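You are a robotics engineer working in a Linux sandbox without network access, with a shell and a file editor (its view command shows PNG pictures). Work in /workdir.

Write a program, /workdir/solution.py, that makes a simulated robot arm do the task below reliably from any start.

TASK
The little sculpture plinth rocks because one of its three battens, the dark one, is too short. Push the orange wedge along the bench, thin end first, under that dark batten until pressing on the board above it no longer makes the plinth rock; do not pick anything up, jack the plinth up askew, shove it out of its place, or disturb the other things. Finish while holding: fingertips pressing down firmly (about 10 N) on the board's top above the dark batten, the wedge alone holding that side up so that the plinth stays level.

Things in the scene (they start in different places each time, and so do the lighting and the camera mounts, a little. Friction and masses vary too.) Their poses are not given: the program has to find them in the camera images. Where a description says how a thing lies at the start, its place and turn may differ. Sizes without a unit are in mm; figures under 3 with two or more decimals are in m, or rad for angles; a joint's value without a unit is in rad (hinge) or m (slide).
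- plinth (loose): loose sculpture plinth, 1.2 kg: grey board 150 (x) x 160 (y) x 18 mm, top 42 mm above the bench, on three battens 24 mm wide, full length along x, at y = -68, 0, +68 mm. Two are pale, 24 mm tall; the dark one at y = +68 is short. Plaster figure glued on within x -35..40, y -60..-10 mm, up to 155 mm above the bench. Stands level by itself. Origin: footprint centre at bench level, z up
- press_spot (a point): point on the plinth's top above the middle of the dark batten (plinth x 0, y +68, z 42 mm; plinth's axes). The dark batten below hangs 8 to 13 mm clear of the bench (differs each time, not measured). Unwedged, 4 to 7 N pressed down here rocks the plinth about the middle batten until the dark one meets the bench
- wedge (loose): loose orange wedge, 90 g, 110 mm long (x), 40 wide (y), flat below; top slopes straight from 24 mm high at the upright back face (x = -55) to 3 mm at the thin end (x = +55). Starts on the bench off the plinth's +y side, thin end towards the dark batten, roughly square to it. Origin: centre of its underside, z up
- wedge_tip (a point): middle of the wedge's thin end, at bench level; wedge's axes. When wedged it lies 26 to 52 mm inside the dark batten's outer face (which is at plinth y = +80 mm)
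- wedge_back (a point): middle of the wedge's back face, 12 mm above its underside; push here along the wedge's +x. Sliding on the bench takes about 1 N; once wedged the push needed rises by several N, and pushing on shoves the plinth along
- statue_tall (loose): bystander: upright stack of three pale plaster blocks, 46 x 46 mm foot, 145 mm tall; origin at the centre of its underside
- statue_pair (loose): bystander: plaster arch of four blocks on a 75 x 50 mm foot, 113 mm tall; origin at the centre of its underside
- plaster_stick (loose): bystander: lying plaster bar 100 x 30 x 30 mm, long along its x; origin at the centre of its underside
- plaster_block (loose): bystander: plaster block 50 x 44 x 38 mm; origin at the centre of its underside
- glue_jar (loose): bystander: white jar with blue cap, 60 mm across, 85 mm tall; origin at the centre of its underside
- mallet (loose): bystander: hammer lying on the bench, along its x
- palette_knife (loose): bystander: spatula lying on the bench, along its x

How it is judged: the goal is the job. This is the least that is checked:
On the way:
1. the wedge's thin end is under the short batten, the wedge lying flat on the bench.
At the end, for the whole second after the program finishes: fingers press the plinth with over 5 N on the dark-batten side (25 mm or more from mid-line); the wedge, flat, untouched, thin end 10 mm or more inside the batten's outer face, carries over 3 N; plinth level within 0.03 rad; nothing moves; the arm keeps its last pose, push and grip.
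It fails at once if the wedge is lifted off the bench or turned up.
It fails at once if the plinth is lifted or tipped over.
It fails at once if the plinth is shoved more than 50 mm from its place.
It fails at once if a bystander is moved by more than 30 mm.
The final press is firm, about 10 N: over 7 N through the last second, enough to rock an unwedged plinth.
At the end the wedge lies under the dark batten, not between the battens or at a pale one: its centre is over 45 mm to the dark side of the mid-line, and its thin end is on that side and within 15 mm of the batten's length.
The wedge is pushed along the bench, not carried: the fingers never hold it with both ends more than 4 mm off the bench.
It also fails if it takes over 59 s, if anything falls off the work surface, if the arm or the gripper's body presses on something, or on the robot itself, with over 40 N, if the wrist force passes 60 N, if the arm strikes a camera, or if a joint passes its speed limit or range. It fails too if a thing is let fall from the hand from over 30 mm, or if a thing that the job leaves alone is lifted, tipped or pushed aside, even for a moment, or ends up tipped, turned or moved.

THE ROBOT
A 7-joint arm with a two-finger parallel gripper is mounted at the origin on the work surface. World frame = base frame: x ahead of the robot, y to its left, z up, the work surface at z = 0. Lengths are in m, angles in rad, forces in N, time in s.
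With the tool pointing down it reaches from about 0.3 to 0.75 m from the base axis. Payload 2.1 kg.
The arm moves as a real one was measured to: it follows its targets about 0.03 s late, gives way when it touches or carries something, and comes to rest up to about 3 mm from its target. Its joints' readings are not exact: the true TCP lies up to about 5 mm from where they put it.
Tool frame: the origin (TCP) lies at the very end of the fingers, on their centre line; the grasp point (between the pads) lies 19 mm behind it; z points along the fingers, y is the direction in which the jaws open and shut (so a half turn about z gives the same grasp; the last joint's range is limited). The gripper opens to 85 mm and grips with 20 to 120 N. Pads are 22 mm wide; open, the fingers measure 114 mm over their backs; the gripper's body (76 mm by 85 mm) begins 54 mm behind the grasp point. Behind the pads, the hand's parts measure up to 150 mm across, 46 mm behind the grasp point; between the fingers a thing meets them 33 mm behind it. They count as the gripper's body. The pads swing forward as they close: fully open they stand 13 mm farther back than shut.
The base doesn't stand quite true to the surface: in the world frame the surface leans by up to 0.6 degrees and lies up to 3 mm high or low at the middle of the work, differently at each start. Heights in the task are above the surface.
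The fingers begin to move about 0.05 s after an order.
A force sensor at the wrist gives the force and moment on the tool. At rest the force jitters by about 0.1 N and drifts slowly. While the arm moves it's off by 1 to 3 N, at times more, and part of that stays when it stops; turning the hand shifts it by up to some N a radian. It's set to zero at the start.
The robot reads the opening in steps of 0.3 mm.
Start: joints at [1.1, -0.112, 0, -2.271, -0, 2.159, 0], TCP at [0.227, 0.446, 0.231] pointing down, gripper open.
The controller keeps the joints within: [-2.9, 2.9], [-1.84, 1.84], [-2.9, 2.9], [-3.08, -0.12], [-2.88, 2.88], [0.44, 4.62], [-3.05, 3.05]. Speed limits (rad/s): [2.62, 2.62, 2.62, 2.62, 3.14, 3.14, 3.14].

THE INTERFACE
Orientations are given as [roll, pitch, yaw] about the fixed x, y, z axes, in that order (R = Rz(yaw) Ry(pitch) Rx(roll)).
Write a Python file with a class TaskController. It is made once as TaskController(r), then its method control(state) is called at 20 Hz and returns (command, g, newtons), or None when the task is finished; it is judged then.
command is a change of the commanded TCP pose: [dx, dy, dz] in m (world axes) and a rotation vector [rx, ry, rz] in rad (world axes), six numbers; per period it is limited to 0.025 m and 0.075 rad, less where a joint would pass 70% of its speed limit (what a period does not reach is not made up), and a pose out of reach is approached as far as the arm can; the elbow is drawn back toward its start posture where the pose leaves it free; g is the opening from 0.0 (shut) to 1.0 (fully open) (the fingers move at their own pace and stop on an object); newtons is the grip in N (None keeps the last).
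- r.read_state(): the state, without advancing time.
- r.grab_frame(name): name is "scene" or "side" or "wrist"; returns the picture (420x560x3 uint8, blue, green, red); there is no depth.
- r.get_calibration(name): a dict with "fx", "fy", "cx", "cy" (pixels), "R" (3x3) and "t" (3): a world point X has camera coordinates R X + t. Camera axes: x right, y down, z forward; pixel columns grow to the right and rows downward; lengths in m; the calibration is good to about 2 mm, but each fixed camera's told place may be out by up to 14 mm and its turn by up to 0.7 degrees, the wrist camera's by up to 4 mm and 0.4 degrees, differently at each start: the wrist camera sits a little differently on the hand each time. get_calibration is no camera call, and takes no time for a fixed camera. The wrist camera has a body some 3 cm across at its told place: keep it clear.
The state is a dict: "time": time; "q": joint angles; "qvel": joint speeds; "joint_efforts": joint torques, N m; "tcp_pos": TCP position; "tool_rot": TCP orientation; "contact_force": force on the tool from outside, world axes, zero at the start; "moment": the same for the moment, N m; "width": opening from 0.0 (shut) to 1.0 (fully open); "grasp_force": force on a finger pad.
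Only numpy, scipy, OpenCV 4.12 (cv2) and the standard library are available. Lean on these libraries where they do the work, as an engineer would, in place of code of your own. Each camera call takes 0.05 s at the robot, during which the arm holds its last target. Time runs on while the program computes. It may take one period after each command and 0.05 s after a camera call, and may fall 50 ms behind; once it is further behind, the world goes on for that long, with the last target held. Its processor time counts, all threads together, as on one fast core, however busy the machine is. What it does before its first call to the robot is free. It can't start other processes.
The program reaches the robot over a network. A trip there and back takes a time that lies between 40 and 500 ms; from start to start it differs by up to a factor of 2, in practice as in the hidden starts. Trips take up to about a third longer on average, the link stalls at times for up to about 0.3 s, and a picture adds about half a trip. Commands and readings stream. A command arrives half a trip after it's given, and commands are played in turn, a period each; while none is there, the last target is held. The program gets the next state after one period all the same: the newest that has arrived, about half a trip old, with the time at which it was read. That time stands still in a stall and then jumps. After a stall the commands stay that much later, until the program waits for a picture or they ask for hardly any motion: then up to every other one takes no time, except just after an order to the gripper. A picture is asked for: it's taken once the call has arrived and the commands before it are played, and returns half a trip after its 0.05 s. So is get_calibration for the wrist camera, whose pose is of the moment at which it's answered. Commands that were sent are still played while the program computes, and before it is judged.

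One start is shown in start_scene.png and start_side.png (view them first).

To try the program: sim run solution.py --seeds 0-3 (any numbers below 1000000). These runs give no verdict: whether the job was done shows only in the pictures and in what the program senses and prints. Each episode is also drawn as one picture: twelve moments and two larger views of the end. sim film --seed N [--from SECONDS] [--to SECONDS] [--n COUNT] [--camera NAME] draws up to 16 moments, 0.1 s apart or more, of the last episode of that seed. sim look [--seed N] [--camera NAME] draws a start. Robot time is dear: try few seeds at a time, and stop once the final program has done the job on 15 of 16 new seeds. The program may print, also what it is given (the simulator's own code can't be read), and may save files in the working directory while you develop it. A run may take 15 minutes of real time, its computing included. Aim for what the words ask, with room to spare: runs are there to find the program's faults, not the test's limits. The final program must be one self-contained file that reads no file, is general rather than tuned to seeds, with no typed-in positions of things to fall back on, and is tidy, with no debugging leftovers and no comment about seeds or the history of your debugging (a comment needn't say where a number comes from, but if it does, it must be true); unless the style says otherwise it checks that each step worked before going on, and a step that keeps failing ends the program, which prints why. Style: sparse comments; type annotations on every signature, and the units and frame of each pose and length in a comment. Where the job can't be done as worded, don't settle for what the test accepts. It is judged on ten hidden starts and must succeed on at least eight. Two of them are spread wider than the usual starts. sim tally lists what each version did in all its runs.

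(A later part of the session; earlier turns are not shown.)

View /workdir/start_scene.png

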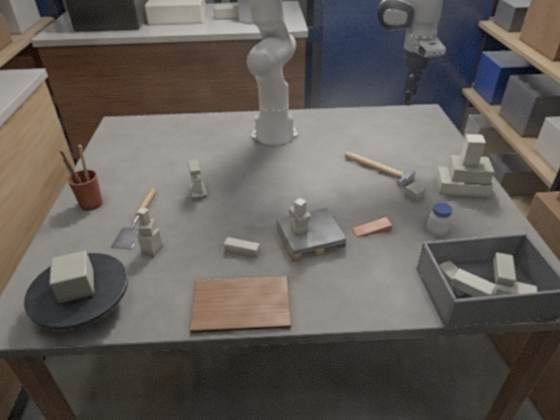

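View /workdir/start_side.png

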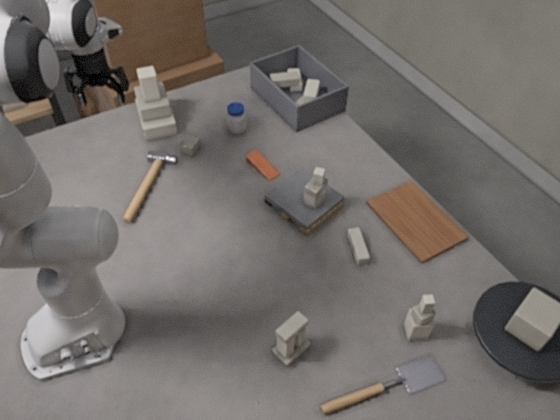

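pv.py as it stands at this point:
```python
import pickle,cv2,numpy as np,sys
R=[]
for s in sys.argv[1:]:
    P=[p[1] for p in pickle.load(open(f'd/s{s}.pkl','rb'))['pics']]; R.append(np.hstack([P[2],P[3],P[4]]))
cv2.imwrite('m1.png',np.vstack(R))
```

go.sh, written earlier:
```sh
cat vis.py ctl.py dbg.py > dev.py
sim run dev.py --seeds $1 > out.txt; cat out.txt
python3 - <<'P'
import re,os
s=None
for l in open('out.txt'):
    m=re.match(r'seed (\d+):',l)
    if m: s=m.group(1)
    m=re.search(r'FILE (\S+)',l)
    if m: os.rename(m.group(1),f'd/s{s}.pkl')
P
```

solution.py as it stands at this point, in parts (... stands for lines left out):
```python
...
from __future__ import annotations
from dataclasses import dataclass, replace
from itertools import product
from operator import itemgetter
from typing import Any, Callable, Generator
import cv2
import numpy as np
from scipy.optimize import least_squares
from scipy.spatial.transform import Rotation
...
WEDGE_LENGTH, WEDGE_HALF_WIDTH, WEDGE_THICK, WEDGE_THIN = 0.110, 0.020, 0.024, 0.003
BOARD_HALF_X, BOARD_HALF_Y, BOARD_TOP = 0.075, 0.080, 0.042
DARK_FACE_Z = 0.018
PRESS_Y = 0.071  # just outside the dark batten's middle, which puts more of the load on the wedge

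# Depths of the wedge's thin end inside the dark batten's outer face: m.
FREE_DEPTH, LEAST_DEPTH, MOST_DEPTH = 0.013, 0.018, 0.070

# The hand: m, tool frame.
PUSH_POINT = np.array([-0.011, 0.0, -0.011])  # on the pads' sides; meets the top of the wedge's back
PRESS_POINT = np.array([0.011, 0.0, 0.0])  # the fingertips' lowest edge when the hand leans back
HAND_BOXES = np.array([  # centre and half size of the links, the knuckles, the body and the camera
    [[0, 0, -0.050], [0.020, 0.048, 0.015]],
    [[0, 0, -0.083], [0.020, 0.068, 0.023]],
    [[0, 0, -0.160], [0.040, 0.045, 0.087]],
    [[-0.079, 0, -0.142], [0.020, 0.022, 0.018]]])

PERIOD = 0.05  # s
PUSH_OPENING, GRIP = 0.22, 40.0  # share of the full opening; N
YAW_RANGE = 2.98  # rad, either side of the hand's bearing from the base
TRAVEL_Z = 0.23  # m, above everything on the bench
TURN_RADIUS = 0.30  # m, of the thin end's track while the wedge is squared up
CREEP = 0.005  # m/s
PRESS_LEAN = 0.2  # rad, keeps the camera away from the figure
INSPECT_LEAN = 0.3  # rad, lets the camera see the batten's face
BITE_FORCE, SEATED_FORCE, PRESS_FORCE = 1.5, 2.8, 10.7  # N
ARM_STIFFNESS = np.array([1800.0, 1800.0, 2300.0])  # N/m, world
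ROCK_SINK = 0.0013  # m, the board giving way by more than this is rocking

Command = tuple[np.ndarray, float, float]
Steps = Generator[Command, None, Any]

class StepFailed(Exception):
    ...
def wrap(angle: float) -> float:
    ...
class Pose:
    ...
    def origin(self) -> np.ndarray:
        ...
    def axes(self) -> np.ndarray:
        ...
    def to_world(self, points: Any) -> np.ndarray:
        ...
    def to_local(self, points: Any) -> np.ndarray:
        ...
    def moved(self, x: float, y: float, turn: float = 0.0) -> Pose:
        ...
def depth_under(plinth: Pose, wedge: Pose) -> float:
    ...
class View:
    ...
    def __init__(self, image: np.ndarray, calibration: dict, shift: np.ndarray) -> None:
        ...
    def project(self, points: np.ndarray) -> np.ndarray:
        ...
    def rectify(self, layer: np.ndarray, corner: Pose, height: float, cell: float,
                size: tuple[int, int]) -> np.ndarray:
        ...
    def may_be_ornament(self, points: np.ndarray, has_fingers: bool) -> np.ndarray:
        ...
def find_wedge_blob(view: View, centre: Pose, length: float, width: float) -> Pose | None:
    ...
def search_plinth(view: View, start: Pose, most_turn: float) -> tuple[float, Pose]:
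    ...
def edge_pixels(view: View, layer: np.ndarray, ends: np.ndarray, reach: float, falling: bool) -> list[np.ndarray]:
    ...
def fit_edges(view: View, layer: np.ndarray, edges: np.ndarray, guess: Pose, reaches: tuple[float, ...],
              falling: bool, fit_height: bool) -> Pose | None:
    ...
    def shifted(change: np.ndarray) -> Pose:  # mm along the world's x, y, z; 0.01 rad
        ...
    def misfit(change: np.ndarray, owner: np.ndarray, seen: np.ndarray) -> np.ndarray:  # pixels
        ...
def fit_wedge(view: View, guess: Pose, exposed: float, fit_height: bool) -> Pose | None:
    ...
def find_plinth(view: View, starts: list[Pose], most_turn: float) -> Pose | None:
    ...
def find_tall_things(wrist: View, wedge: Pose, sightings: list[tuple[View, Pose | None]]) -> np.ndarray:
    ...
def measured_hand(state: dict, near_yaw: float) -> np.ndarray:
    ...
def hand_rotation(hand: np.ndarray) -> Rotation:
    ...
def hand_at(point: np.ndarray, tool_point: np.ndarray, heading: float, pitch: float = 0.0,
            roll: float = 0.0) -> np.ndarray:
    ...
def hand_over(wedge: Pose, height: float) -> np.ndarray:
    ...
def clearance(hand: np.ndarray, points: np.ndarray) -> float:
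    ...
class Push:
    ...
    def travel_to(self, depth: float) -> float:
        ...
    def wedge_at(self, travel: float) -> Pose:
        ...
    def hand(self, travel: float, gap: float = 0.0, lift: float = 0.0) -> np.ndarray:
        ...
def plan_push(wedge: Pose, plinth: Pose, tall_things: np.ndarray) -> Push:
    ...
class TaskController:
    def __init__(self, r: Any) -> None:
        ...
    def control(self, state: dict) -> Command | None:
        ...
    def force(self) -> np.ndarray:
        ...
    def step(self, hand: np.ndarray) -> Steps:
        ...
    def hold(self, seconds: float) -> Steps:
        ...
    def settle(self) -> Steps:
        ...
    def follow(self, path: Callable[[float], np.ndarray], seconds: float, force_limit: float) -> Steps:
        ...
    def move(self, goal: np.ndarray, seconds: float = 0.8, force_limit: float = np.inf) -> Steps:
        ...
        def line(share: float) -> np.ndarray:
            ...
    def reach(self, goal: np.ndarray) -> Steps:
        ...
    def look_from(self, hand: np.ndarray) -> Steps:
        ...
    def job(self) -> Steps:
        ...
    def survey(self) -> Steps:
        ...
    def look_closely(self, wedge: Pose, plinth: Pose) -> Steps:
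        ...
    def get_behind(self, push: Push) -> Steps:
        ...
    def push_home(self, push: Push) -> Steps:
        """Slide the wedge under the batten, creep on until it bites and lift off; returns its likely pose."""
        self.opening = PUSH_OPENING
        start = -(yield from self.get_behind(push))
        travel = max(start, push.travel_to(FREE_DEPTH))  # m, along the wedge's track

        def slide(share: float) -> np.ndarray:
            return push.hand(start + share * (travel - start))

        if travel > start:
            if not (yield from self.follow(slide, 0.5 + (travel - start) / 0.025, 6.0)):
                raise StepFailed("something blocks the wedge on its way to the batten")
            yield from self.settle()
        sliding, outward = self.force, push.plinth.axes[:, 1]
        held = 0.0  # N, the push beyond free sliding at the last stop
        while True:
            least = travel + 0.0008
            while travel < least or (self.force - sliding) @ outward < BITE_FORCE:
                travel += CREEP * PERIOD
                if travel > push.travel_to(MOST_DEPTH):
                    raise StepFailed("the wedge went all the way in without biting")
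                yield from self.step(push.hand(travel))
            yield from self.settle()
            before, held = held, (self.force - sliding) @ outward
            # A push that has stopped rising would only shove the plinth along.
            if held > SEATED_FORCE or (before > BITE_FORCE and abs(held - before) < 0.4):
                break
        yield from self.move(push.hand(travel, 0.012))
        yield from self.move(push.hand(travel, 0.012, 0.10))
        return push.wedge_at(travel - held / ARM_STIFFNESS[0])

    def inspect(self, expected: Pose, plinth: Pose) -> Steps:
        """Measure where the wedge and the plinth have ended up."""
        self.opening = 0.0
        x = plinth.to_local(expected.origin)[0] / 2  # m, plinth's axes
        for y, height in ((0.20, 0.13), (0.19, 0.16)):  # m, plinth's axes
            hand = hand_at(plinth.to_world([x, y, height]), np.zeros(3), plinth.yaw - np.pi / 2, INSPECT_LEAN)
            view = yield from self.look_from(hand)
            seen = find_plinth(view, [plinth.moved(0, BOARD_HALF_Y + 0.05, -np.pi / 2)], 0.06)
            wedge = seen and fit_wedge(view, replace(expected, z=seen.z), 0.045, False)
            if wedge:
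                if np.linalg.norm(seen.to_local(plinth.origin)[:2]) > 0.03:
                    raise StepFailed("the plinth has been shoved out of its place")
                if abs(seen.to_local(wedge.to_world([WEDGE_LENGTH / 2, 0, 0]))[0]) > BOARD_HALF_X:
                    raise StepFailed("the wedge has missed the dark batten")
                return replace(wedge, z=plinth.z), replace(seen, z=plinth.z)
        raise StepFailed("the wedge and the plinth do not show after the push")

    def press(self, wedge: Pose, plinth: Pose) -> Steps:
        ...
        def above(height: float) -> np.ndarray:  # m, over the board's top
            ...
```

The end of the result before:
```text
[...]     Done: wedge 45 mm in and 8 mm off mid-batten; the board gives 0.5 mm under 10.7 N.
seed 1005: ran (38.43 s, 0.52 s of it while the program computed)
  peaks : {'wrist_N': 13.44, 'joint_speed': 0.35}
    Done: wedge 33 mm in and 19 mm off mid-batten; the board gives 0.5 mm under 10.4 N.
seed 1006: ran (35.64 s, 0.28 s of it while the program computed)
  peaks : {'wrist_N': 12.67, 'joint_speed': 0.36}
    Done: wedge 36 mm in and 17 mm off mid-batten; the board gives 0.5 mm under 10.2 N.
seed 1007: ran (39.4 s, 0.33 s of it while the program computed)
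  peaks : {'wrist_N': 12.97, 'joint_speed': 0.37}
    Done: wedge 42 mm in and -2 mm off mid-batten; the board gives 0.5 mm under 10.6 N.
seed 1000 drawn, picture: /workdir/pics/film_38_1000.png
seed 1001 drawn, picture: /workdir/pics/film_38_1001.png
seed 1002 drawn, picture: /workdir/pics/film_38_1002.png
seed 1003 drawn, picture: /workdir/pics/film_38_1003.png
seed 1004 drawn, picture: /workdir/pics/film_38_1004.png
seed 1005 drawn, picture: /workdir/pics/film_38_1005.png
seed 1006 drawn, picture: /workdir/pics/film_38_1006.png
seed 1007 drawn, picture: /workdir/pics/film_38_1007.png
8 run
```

```bash
cd /workdir; sim film --seed 1001 --from 0 --to 40 --n 2 --camera side; python3 -c "
import cv2,numpy as np,glob
R=[cv2.imread(f'pics/film_38_{s}.png')[675:,600:] for s in range(1000,1008)]; R.append(R[0]*0)
cv2.imwrite('m1.png',np.vstack([np.hstack(R[3*j:3*j+3]) for j in range(3)]))"
```

View /workdir/m1.png

View /workdir/pics/film_38_1001.png

```text
picture: /workdir/pics/part_0_1001.png
```

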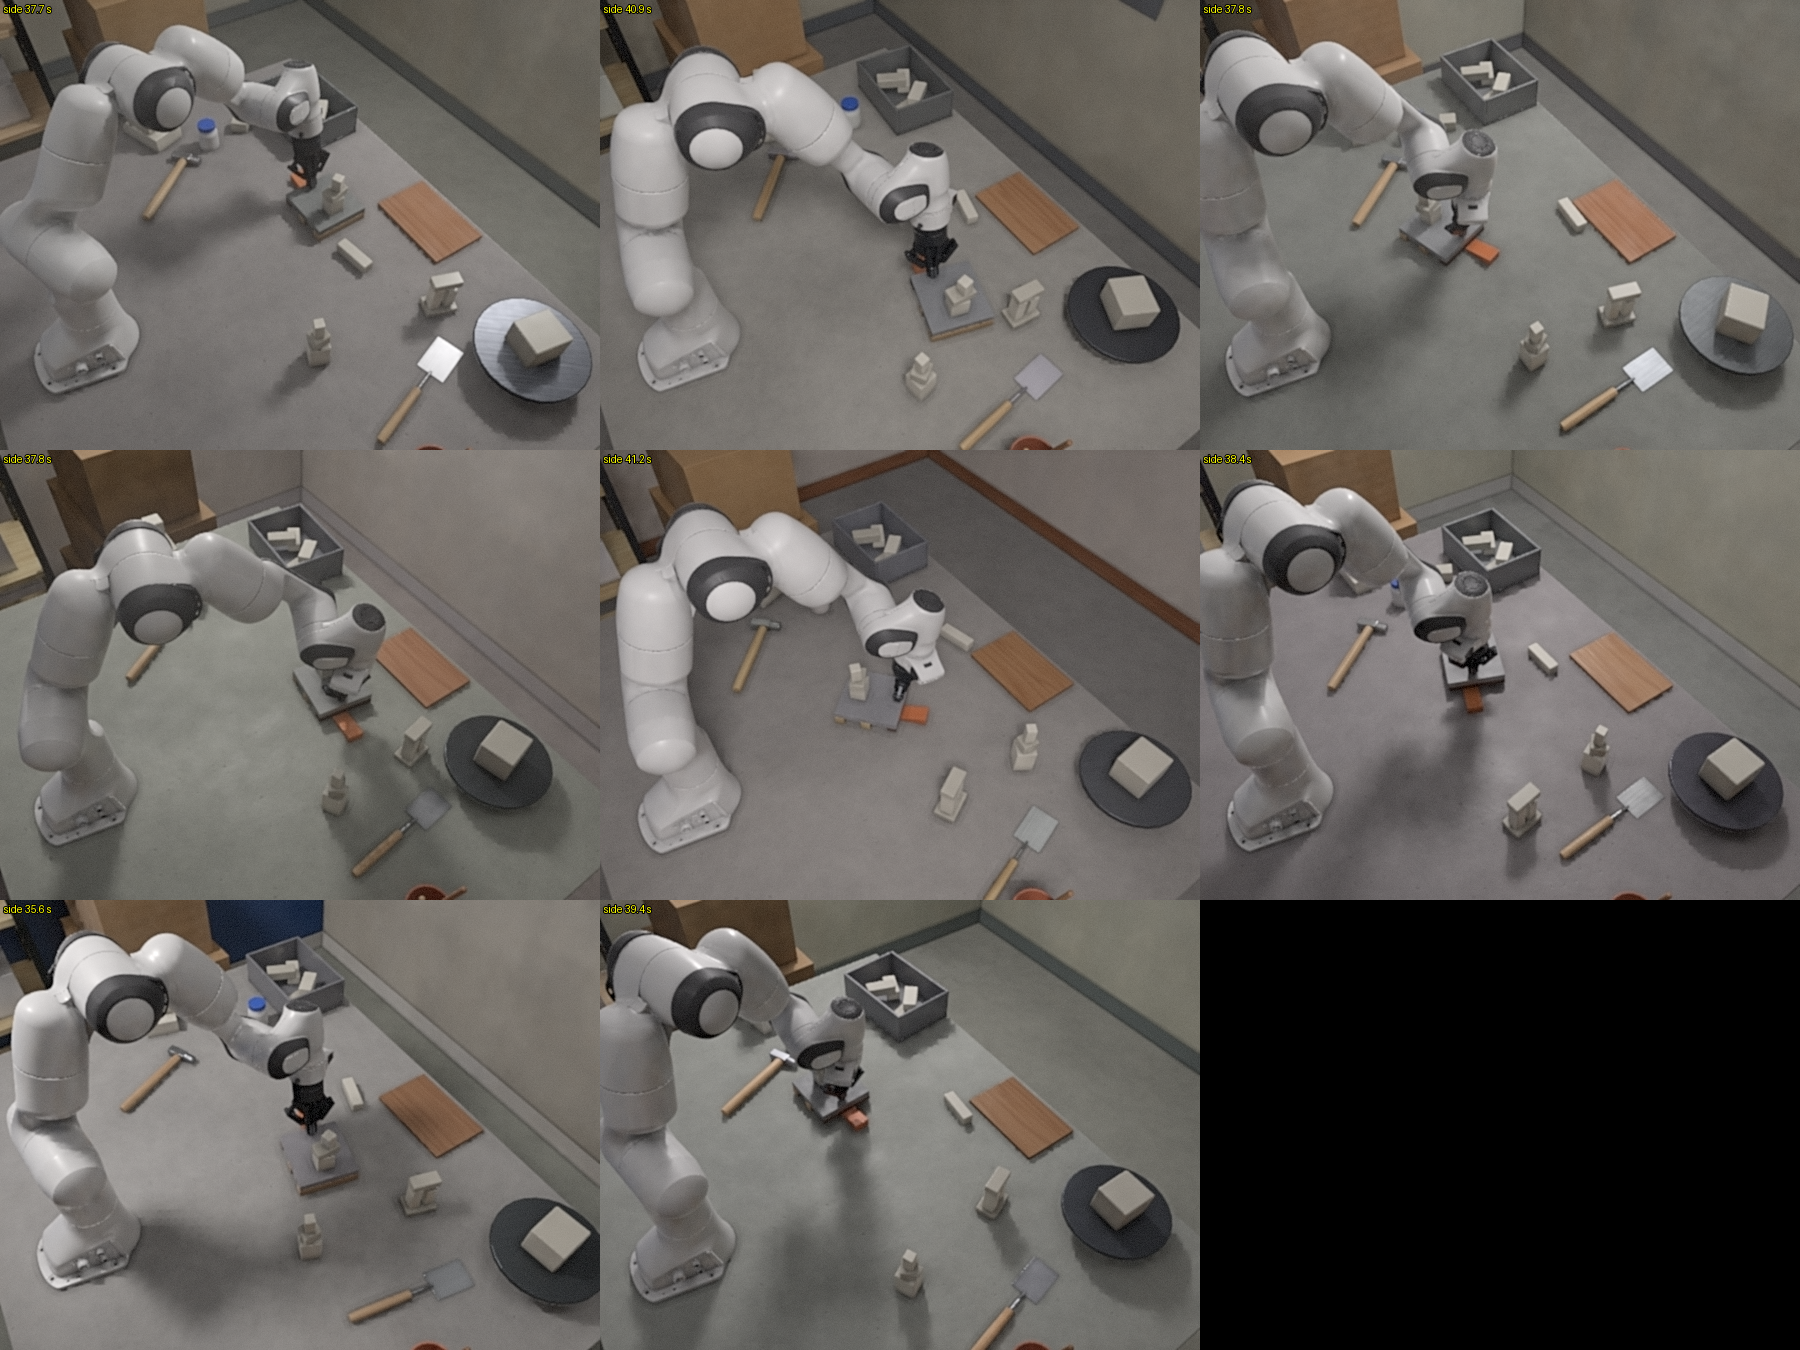

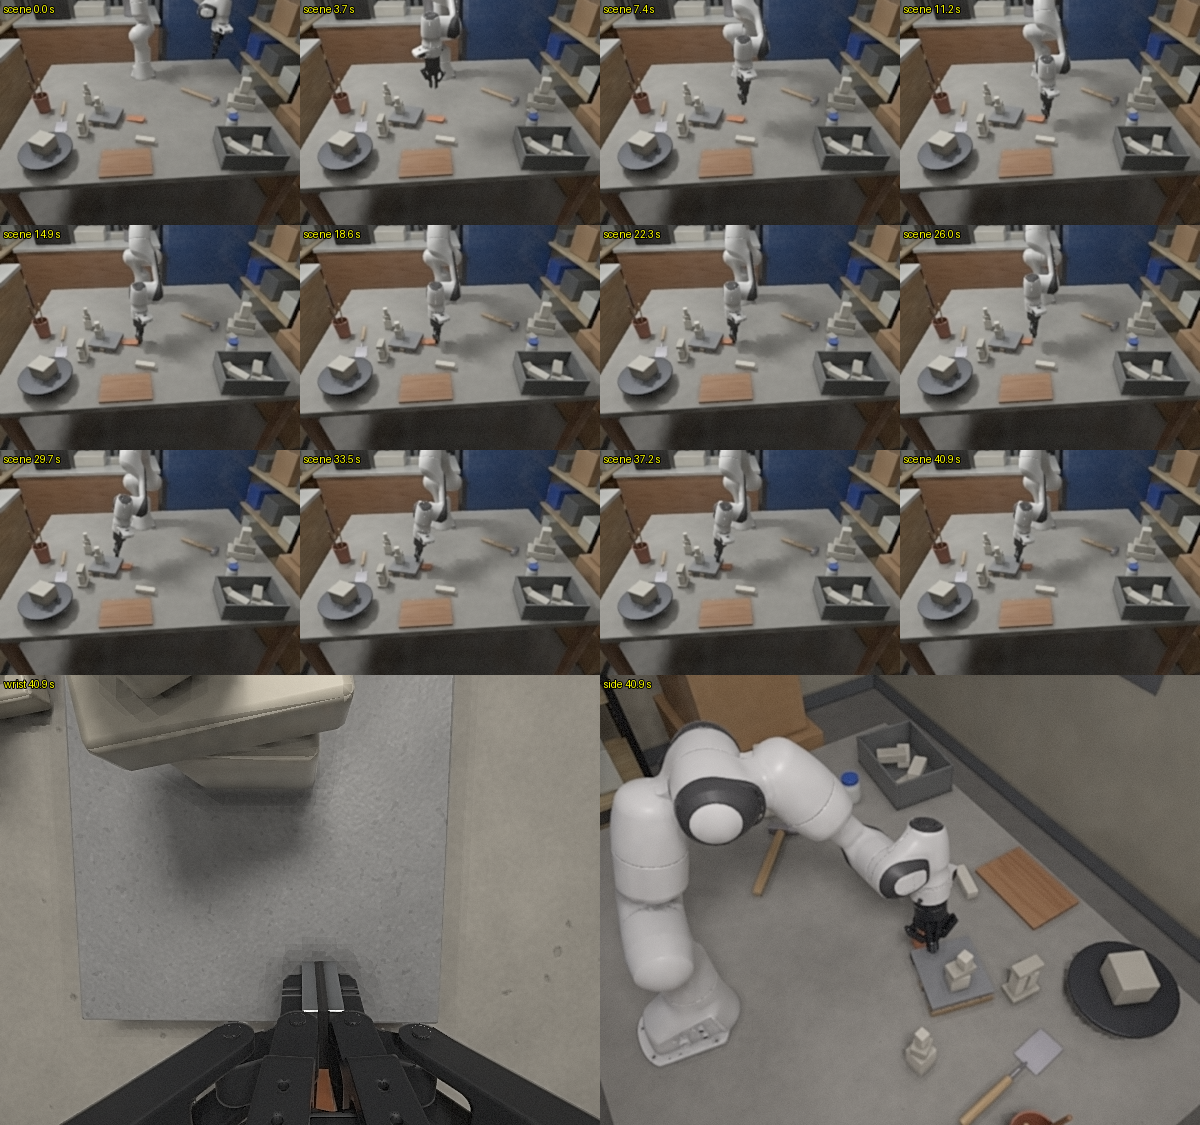

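```bash
cd /workdir; sim film --seed 1001 --from 13 --to 13.1 --n 1 --camera scene; python3 -c "
import cv2,glob,os
f=max(glob.glob('pics/part_*'),key=os.path.getmtime); m=cv2.imread(f); print(m.shape)
h,w=m.shape[:2]
cv2.imwrite('m1.png',cv2.resize(m,None,fx=1600/w,fy=1600/w,interpolation=cv2.INTER_CUBIC))"
```

View /workdir/m1.png

```text
picture: /workdir/pics/part_1_1001.png
(450, 1200, 3)
```

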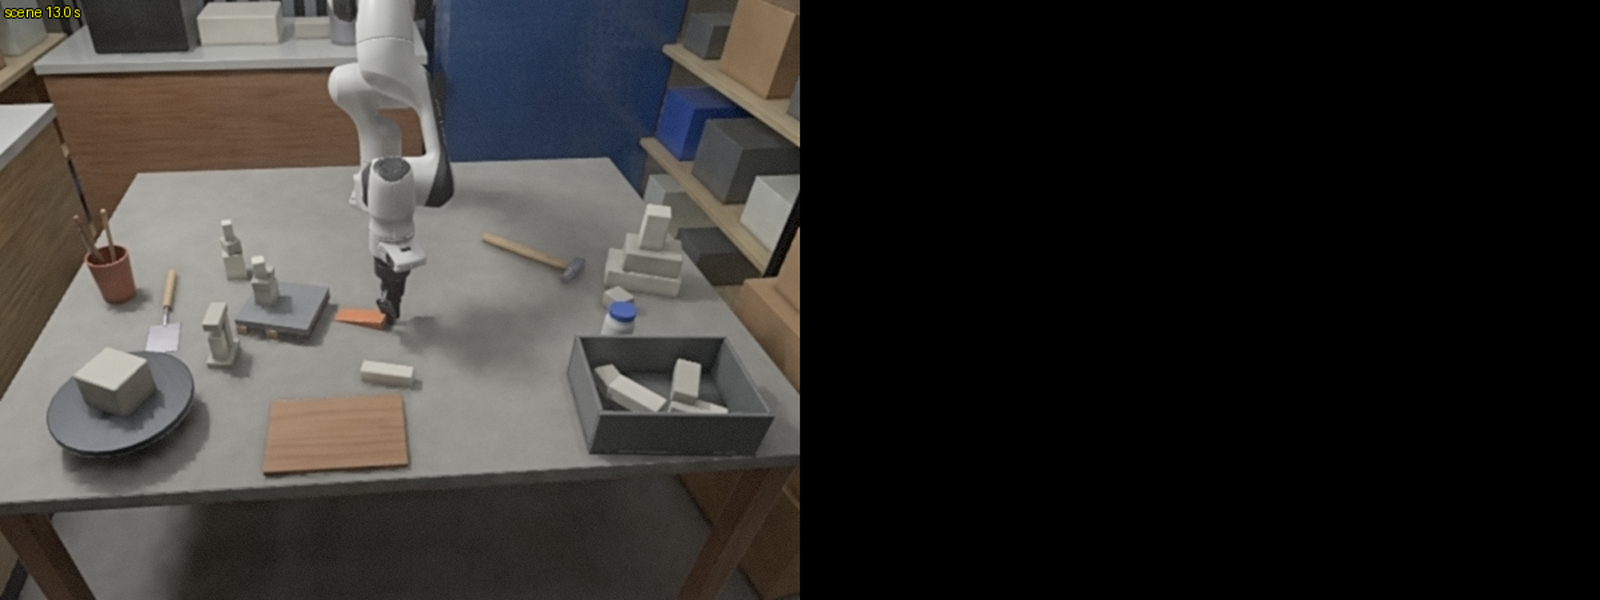

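```bash
cd /workdir; python3 - <<'E'
s=open('solution.py').read()
def rep(a,b):
    global s
    assert s.count(a)==1,a
    s=s.replace(a,b)
rep("INSPECT_LEAN = 0.3  # rad, lets the camera see the batten's face\n","")
rep("TRAVEL_Z = 0.23  # m, above everything on the bench\n","TRAVEL_Z = 0.23  # m, above everything on the bench\nWRIST_REACH = 0.765  # m, from the base's axis\n")
rep("HAND_BOXES =","WRIST_POINT = np.array([0.0, 0.0, -0.27])\nHAND_BOXES =")
rep('''        for y, height in ((0.20, 0.13), (0.19, 0.16)):  # m, plinth's axes
            hand = hand_at(plinth.to_world([x, y, height]), np.zeros(3), plinth.yaw - np.pi / 2, INSPECT_LEAN)
''','''        # Leaning back shows the batten's face; the nearer viewpoints serve when the arm is stretched out.
        for y, height, lean in ((0.20, 0.13, 0.3), (0.175, 0.13, 0.2), (0.16, 0.16, 0.1)):  # m, plinth's axes; rad
            hand = hand_at(plinth.to_world([x, y, height]), np.zeros(3), plinth.yaw - np.pi / 2, lean)
            if np.linalg.norm((hand[:3] + hand_rotation(hand).apply(WRIST_POINT))[:2]) > WRIST_REACH:
                continue
''')
rep("max(start, push.travel_to(FREE_DEPTH))  # m, along the wedge's track","max(start, push.travel_to(FREE_DEPTH))  # m, along the wedge's track")
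open('solution.py','w').write(s)
E
bash go.sh 144,177; python3 pv.py 144 177; python3 -c "
import pickle,numpy as np
for s in (144,177):
  L=np.array(pickle.load(open(f'/workdir/d/s{s}.pkl','rb'))['log']); print(np.hypot(L[:,1],L[:,2]).max(), L[:,16].max(), L[:,11].max())"
```

View /workdir/m1.png

```text
seed 144: ran (38.35 s, 0.39 s of it while the program computed)
  peaks : {'wrist_N': 11.55, 'joint_speed': 0.5}
    start tip [-6.9, 25.3] skew 5.0 V2-V1 [-0.4, -0.8, 6.0] z2 1.1 t 8.625
    lean 0.0 0.0 gap 0.004 t 13.3917
    end tip [-6.9, -38.4] skew -0.4 plinth moved [-0.3, -1.9] turn 0.0 scores [1.86, 2.83, 2.84] t 25.7667
    Done: wedge 38 mm in and -7 mm off mid-batten; the board gives 0.5 mm under 10.8 N.
    press True F [-0.2 -0.1 10.8] bench err vs V2 1.8 V1 7.8 sink 0.55 q7max 1.05
seed 177: ran (38.37 s, 0.25 s of it while the program computed)
  peaks : {'wrist_N': 10.85, 'joint_speed': 0.37}
    start tip [25.9, 28.9] skew 6.8 V2-V1 [4.0, 0.7, 2.5] z2 3.8 t 8.2
    lean 0.0 -0.3 gap 0.004 t 13.0083
    end tip [27.8, -48.1] skew 0.1 plinth moved [-0.3, -0.7] turn 0.1 scores [0.82, 2.82, 2.7] t 27.6917
    Done: wedge 48 mm in and 28 mm off mid-batten; the board gives 0.5 mm under 10.7 N.
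    press True F [-1.4 -0.  10.7] bench err vs V2 -1.2 V1 1.3 sink 0.68 q7max 1.51
seed 144 drawn, picture: /workdir/pics/film_40_144.png
seed 177 drawn, picture: /workdir/pics/film_40_177.png
2 run
0.7106964412042732 -1.0647753467592154 0.3
0.7320712574818546 -1.196160524081065 0.2
```

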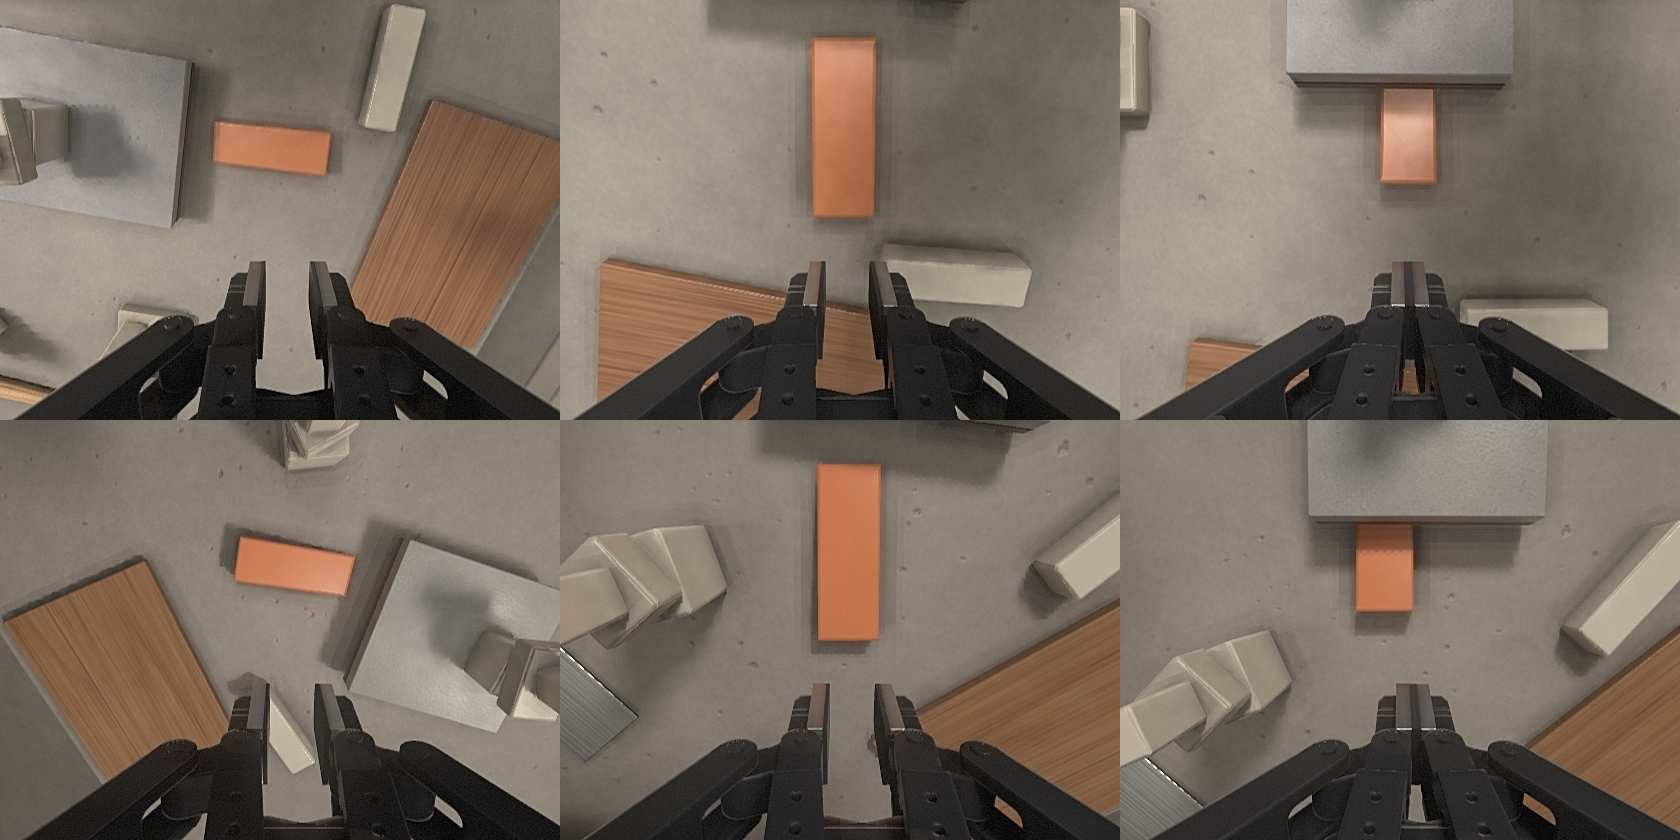

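```bash
cd /workdir; sim run solution.py --seeds 2000-2007 | sed "s,(forces.*limit),," | grep -v printed:; sim run solution.py --seeds 2008-2015 | sed "s,(forces.*limit),," | grep -v printed:
```

```text
seed 2000: ran (36.9 s, 0.24 s of it while the program computed)
  peaks : {'wrist_N': 12.45, 'joint_speed': 0.36}
    Done: wedge 38 mm in and 7 mm off mid-batten; the board gives 0.5 mm under 10.2 N.
seed 2001: ran (41.1 s, 0.34 s of it while the program computed)
  peaks : {'wrist_N': 13.15, 'joint_speed': 0.37}
    Done: wedge 47 mm in and 0 mm off mid-batten; the board gives 0.5 mm under 10.5 N.
seed 2002: ran (35.42 s, 0.27 s of it while the program computed)
  peaks : {'wrist_N': 12.41, 'joint_speed': 0.39}
    Done: wedge 28 mm in and 4 mm off mid-batten; the board gives 0.5 mm under 10.3 N.
seed 2003: ran (39.68 s, 0.42 s of it while the program computed)
  peaks : {'wrist_N': 13.34, 'joint_speed': 0.37}
    Done: wedge 46 mm in and 24 mm off mid-batten; the board gives 0.5 mm under 10.8 N.
seed 2004: ran (37.53 s, 0.36 s of it while the program computed)
  peaks : {'wrist_N': 12.19, 'joint_speed': 0.36}
    Done: wedge 47 mm in and 4 mm off mid-batten; the board gives 0.5 mm under 10.3 N.
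seed 2005: ran (40.48 s, 0.34 s of it while the program computed)
  peaks : {'wrist_N': 12.53, 'joint_speed': 0.37}
    Done: wedge 52 mm in and -25 mm off mid-batten; the board gives 0.4 mm under 10.2 N.
seed 2006: ran (40.16 s, 0.36 s of it while the program computed)
  peaks : {'wrist_N': 12.05, 'joint_speed': 0.37}
    Done: wedge 28 mm in and -15 mm off mid-batten; the board gives 0.5 mm under 10.5 N.
seed 2007: ran (37.85 s, 0.38 s of it while the program computed)
  peaks : {'wrist_N': 11.83, 'joint_speed': 0.39}
    Done: wedge 35 mm in and -21 mm off mid-batten; the board gives 0.5 mm under 10.1 N.
seed 2000 drawn, picture: /workdir/pics/film_48_2000.png
seed 2001 drawn, picture: /workdir/pics/film_48_2001.png
seed 2002 drawn, picture: /workdir/pics/film_48_2002.png
seed 2003 drawn, picture: /workdir/pics/film_48_2003.png
seed 2004 drawn, picture: /workdir/pics/film_48_2004.png
seed 2005 drawn, picture: /workdir/pics/film_48_2005.png
seed 2006 drawn, picture: /workdir/pics/film_48_2006.png
seed 2007 drawn, picture: /workdir/pics/film_48_2007.png
8 run
seed 2008: ran (41.99 s, 0.28 s of it while the program computed)
  peaks : {'wrist_N': 11.9, 'joint_speed': 0.37}
    Done: wedge 50 mm in and -7 mm off mid-batten; the board gives 0.6 mm under 10.4 N.
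seed 2009: ran (38.21 s, 0.38 s of it while the program computed)
  peaks : {'wrist_N': 13.42, 'joint_speed': 0.36}
    Done: wedge 34 mm in and -13 mm off mid-batten; the board gives 0.4 mm under 10.4 N.
seed 2010: ran (40.89 s, 0.35 s of it while the program computed)
  peaks : {'wrist_N': 12.81, 'joint_speed': 0.37}
    Done: wedge 47 mm in and 29 mm off mid-batten; the board gives 0.5 mm under 10.7 N.
seed 2011: ran (40.37 s, 0.37 s of it while the program computed)
  peaks : {'wrist_N': 12.66, 'joint_speed': 0.36}
    Done: wedge 52 mm in and 20 mm off mid-batten; the board gives 0.5 mm under 10.5 N.
seed 2012: ran (41.65 s, 0.38 s of it while the program computed)
  peaks : {'wrist_N': 12.35, 'joint_speed': 0.37}
    Done: wedge 49 mm in and 19 mm off mid-batten; the board gives 0.5 mm under 10.7 N.
seed 2013: ran (35.59 s, 0.34 s of it while the program computed)
  peaks : {'wrist_N': 12.82, 'joint_speed': 0.36}
    Done: wedge 28 mm in and 32 mm off mid-batten; the board gives 0.5 mm under 10.6 N.
seed 2014: ran (37.76 s, 0.47 s of it while the program computed)
  peaks : {'wrist_N': 13.58, 'joint_speed': 0.36}
    Done: wedge 34 mm in and 23 mm off mid-batten; the board gives 0.5 mm under 10.3 N.
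seed 2015: ran (39.47 s, 0.36 s of it while the program computed)
  peaks : {'wrist_N': 12.45, 'joint_speed': 0.38}
    Done: wedge 44 mm in and -14 mm off mid-batten; the board gives 0.4 mm under 10.5 N.
seed 2008 drawn, picture: /workdir/pics/film_56_2008.png
seed 2009 drawn, picture: /workdir/pics/film_56_2009.png
seed 2010 drawn, picture: /workdir/pics/film_56_2010.png
seed 2011 drawn, picture: /workdir/pics/film_56_2011.png
seed 2012 drawn, picture: /workdir/pics/film_56_2012.png
seed 2013 drawn, picture: /workdir/pics/film_56_2013.png
seed 2014 drawn, picture: /workdir/pics/film_56_2014.png
seed 2015 drawn, picture: /workdir/pics/film_56_2015.png
8 run
```

```bash
cd /workdir; cat > t8.py <<'E'
import subprocess,cv2,numpy as np
T=[]
for s in list(range(2000,2016))+[114,142,175,110,144,177,4,3]:
    f=subprocess.run(f'sim film --seed {s} --from 0 --to 59 --n 2 --camera scene',shell=True,capture_output=True,text=True).stdout.split()[-1]
    m=cv2.imread(f,0); a,b=m[:450,:600],m[:450,600:1200]
    o=np.dstack([b,b,a])[130:330,90:490]; o=cv2.convertScaleAbs(o,alpha=1.4); cv2.putText(o,str(s),(2,14),0,.5,(0,255,255)); T.append(o)
cv2.imwrite('m1.png',np.vstack([np.hstack(T[4*j:4*j+4]) for j in range(6)]))
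E
python3 t8.py; sim tally; grep -nE "seed|debug|open\(" solution.py; awk 'length>120' solution.py
```

View /workdir/m1.png

```text
version 1, probe0.py: 2 runs, on seeds 0-1; peak wrist force 0 N, highest fall 0 mm, largest shift of a thing to be left alone 0 mm
version 2, probe1.py: 16 runs, on seeds 0-7,110,114,124,141-142,173,175,177; peak wrist force 1 N, highest fall 0 mm, largest shift of a thing to be left alone 0 mm
version 3, dev.py: 3 runs, on seeds 0-2; peak wrist force 11 N, highest fall 0 mm, largest shift of a thing to be left alone 25 mm
version 4, dev.py: 4 runs, on seeds 3,114,142,175; peak wrist force 12 N, highest fall 0 mm, largest shift of a thing to be left alone 0 mm
version 5, dev.py: 4 runs, on seeds 4-5,110,142; peak wrist force 13 N, highest fall 0 mm, largest shift of a thing to be left alone 0 mm
version 6, dev.py: 1 runs, on seeds 5; peak wrist force 12 N, highest fall 0 mm, largest shift of a thing to be left alone 0 mm
version 7, solution.py: 8 runs, on seeds 1000-1007; peak wrist force 13 N, highest fall 0 mm, largest shift of a thing to be left alone 0 mm
version 8, dev.py: 2 runs, on seeds 144,177; peak wrist force 12 N, highest fall 0 mm, largest shift of a thing to be left alone 0 mm
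version 9, solution.py as it stands: 16 runs, on seeds 2000-2015; peak wrist force 14 N, highest fall 0 mm, largest shift of a thing to be left alone 1 mm
```

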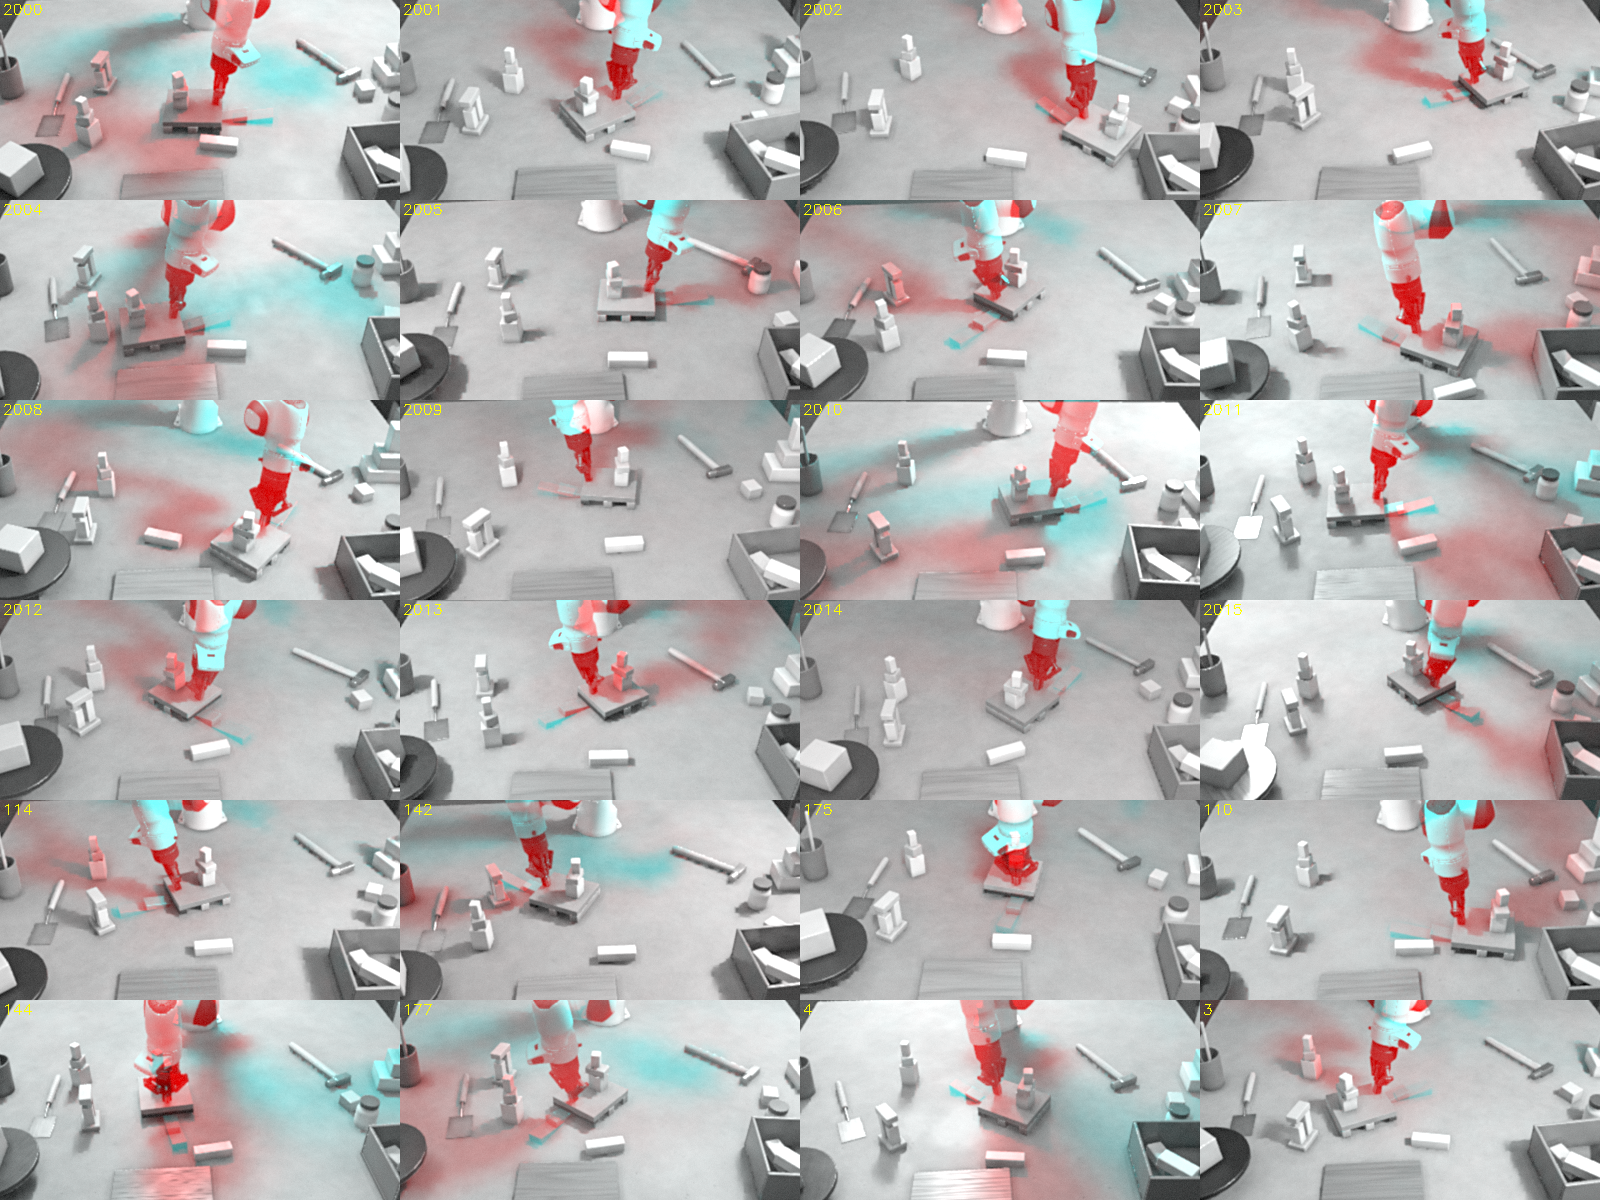

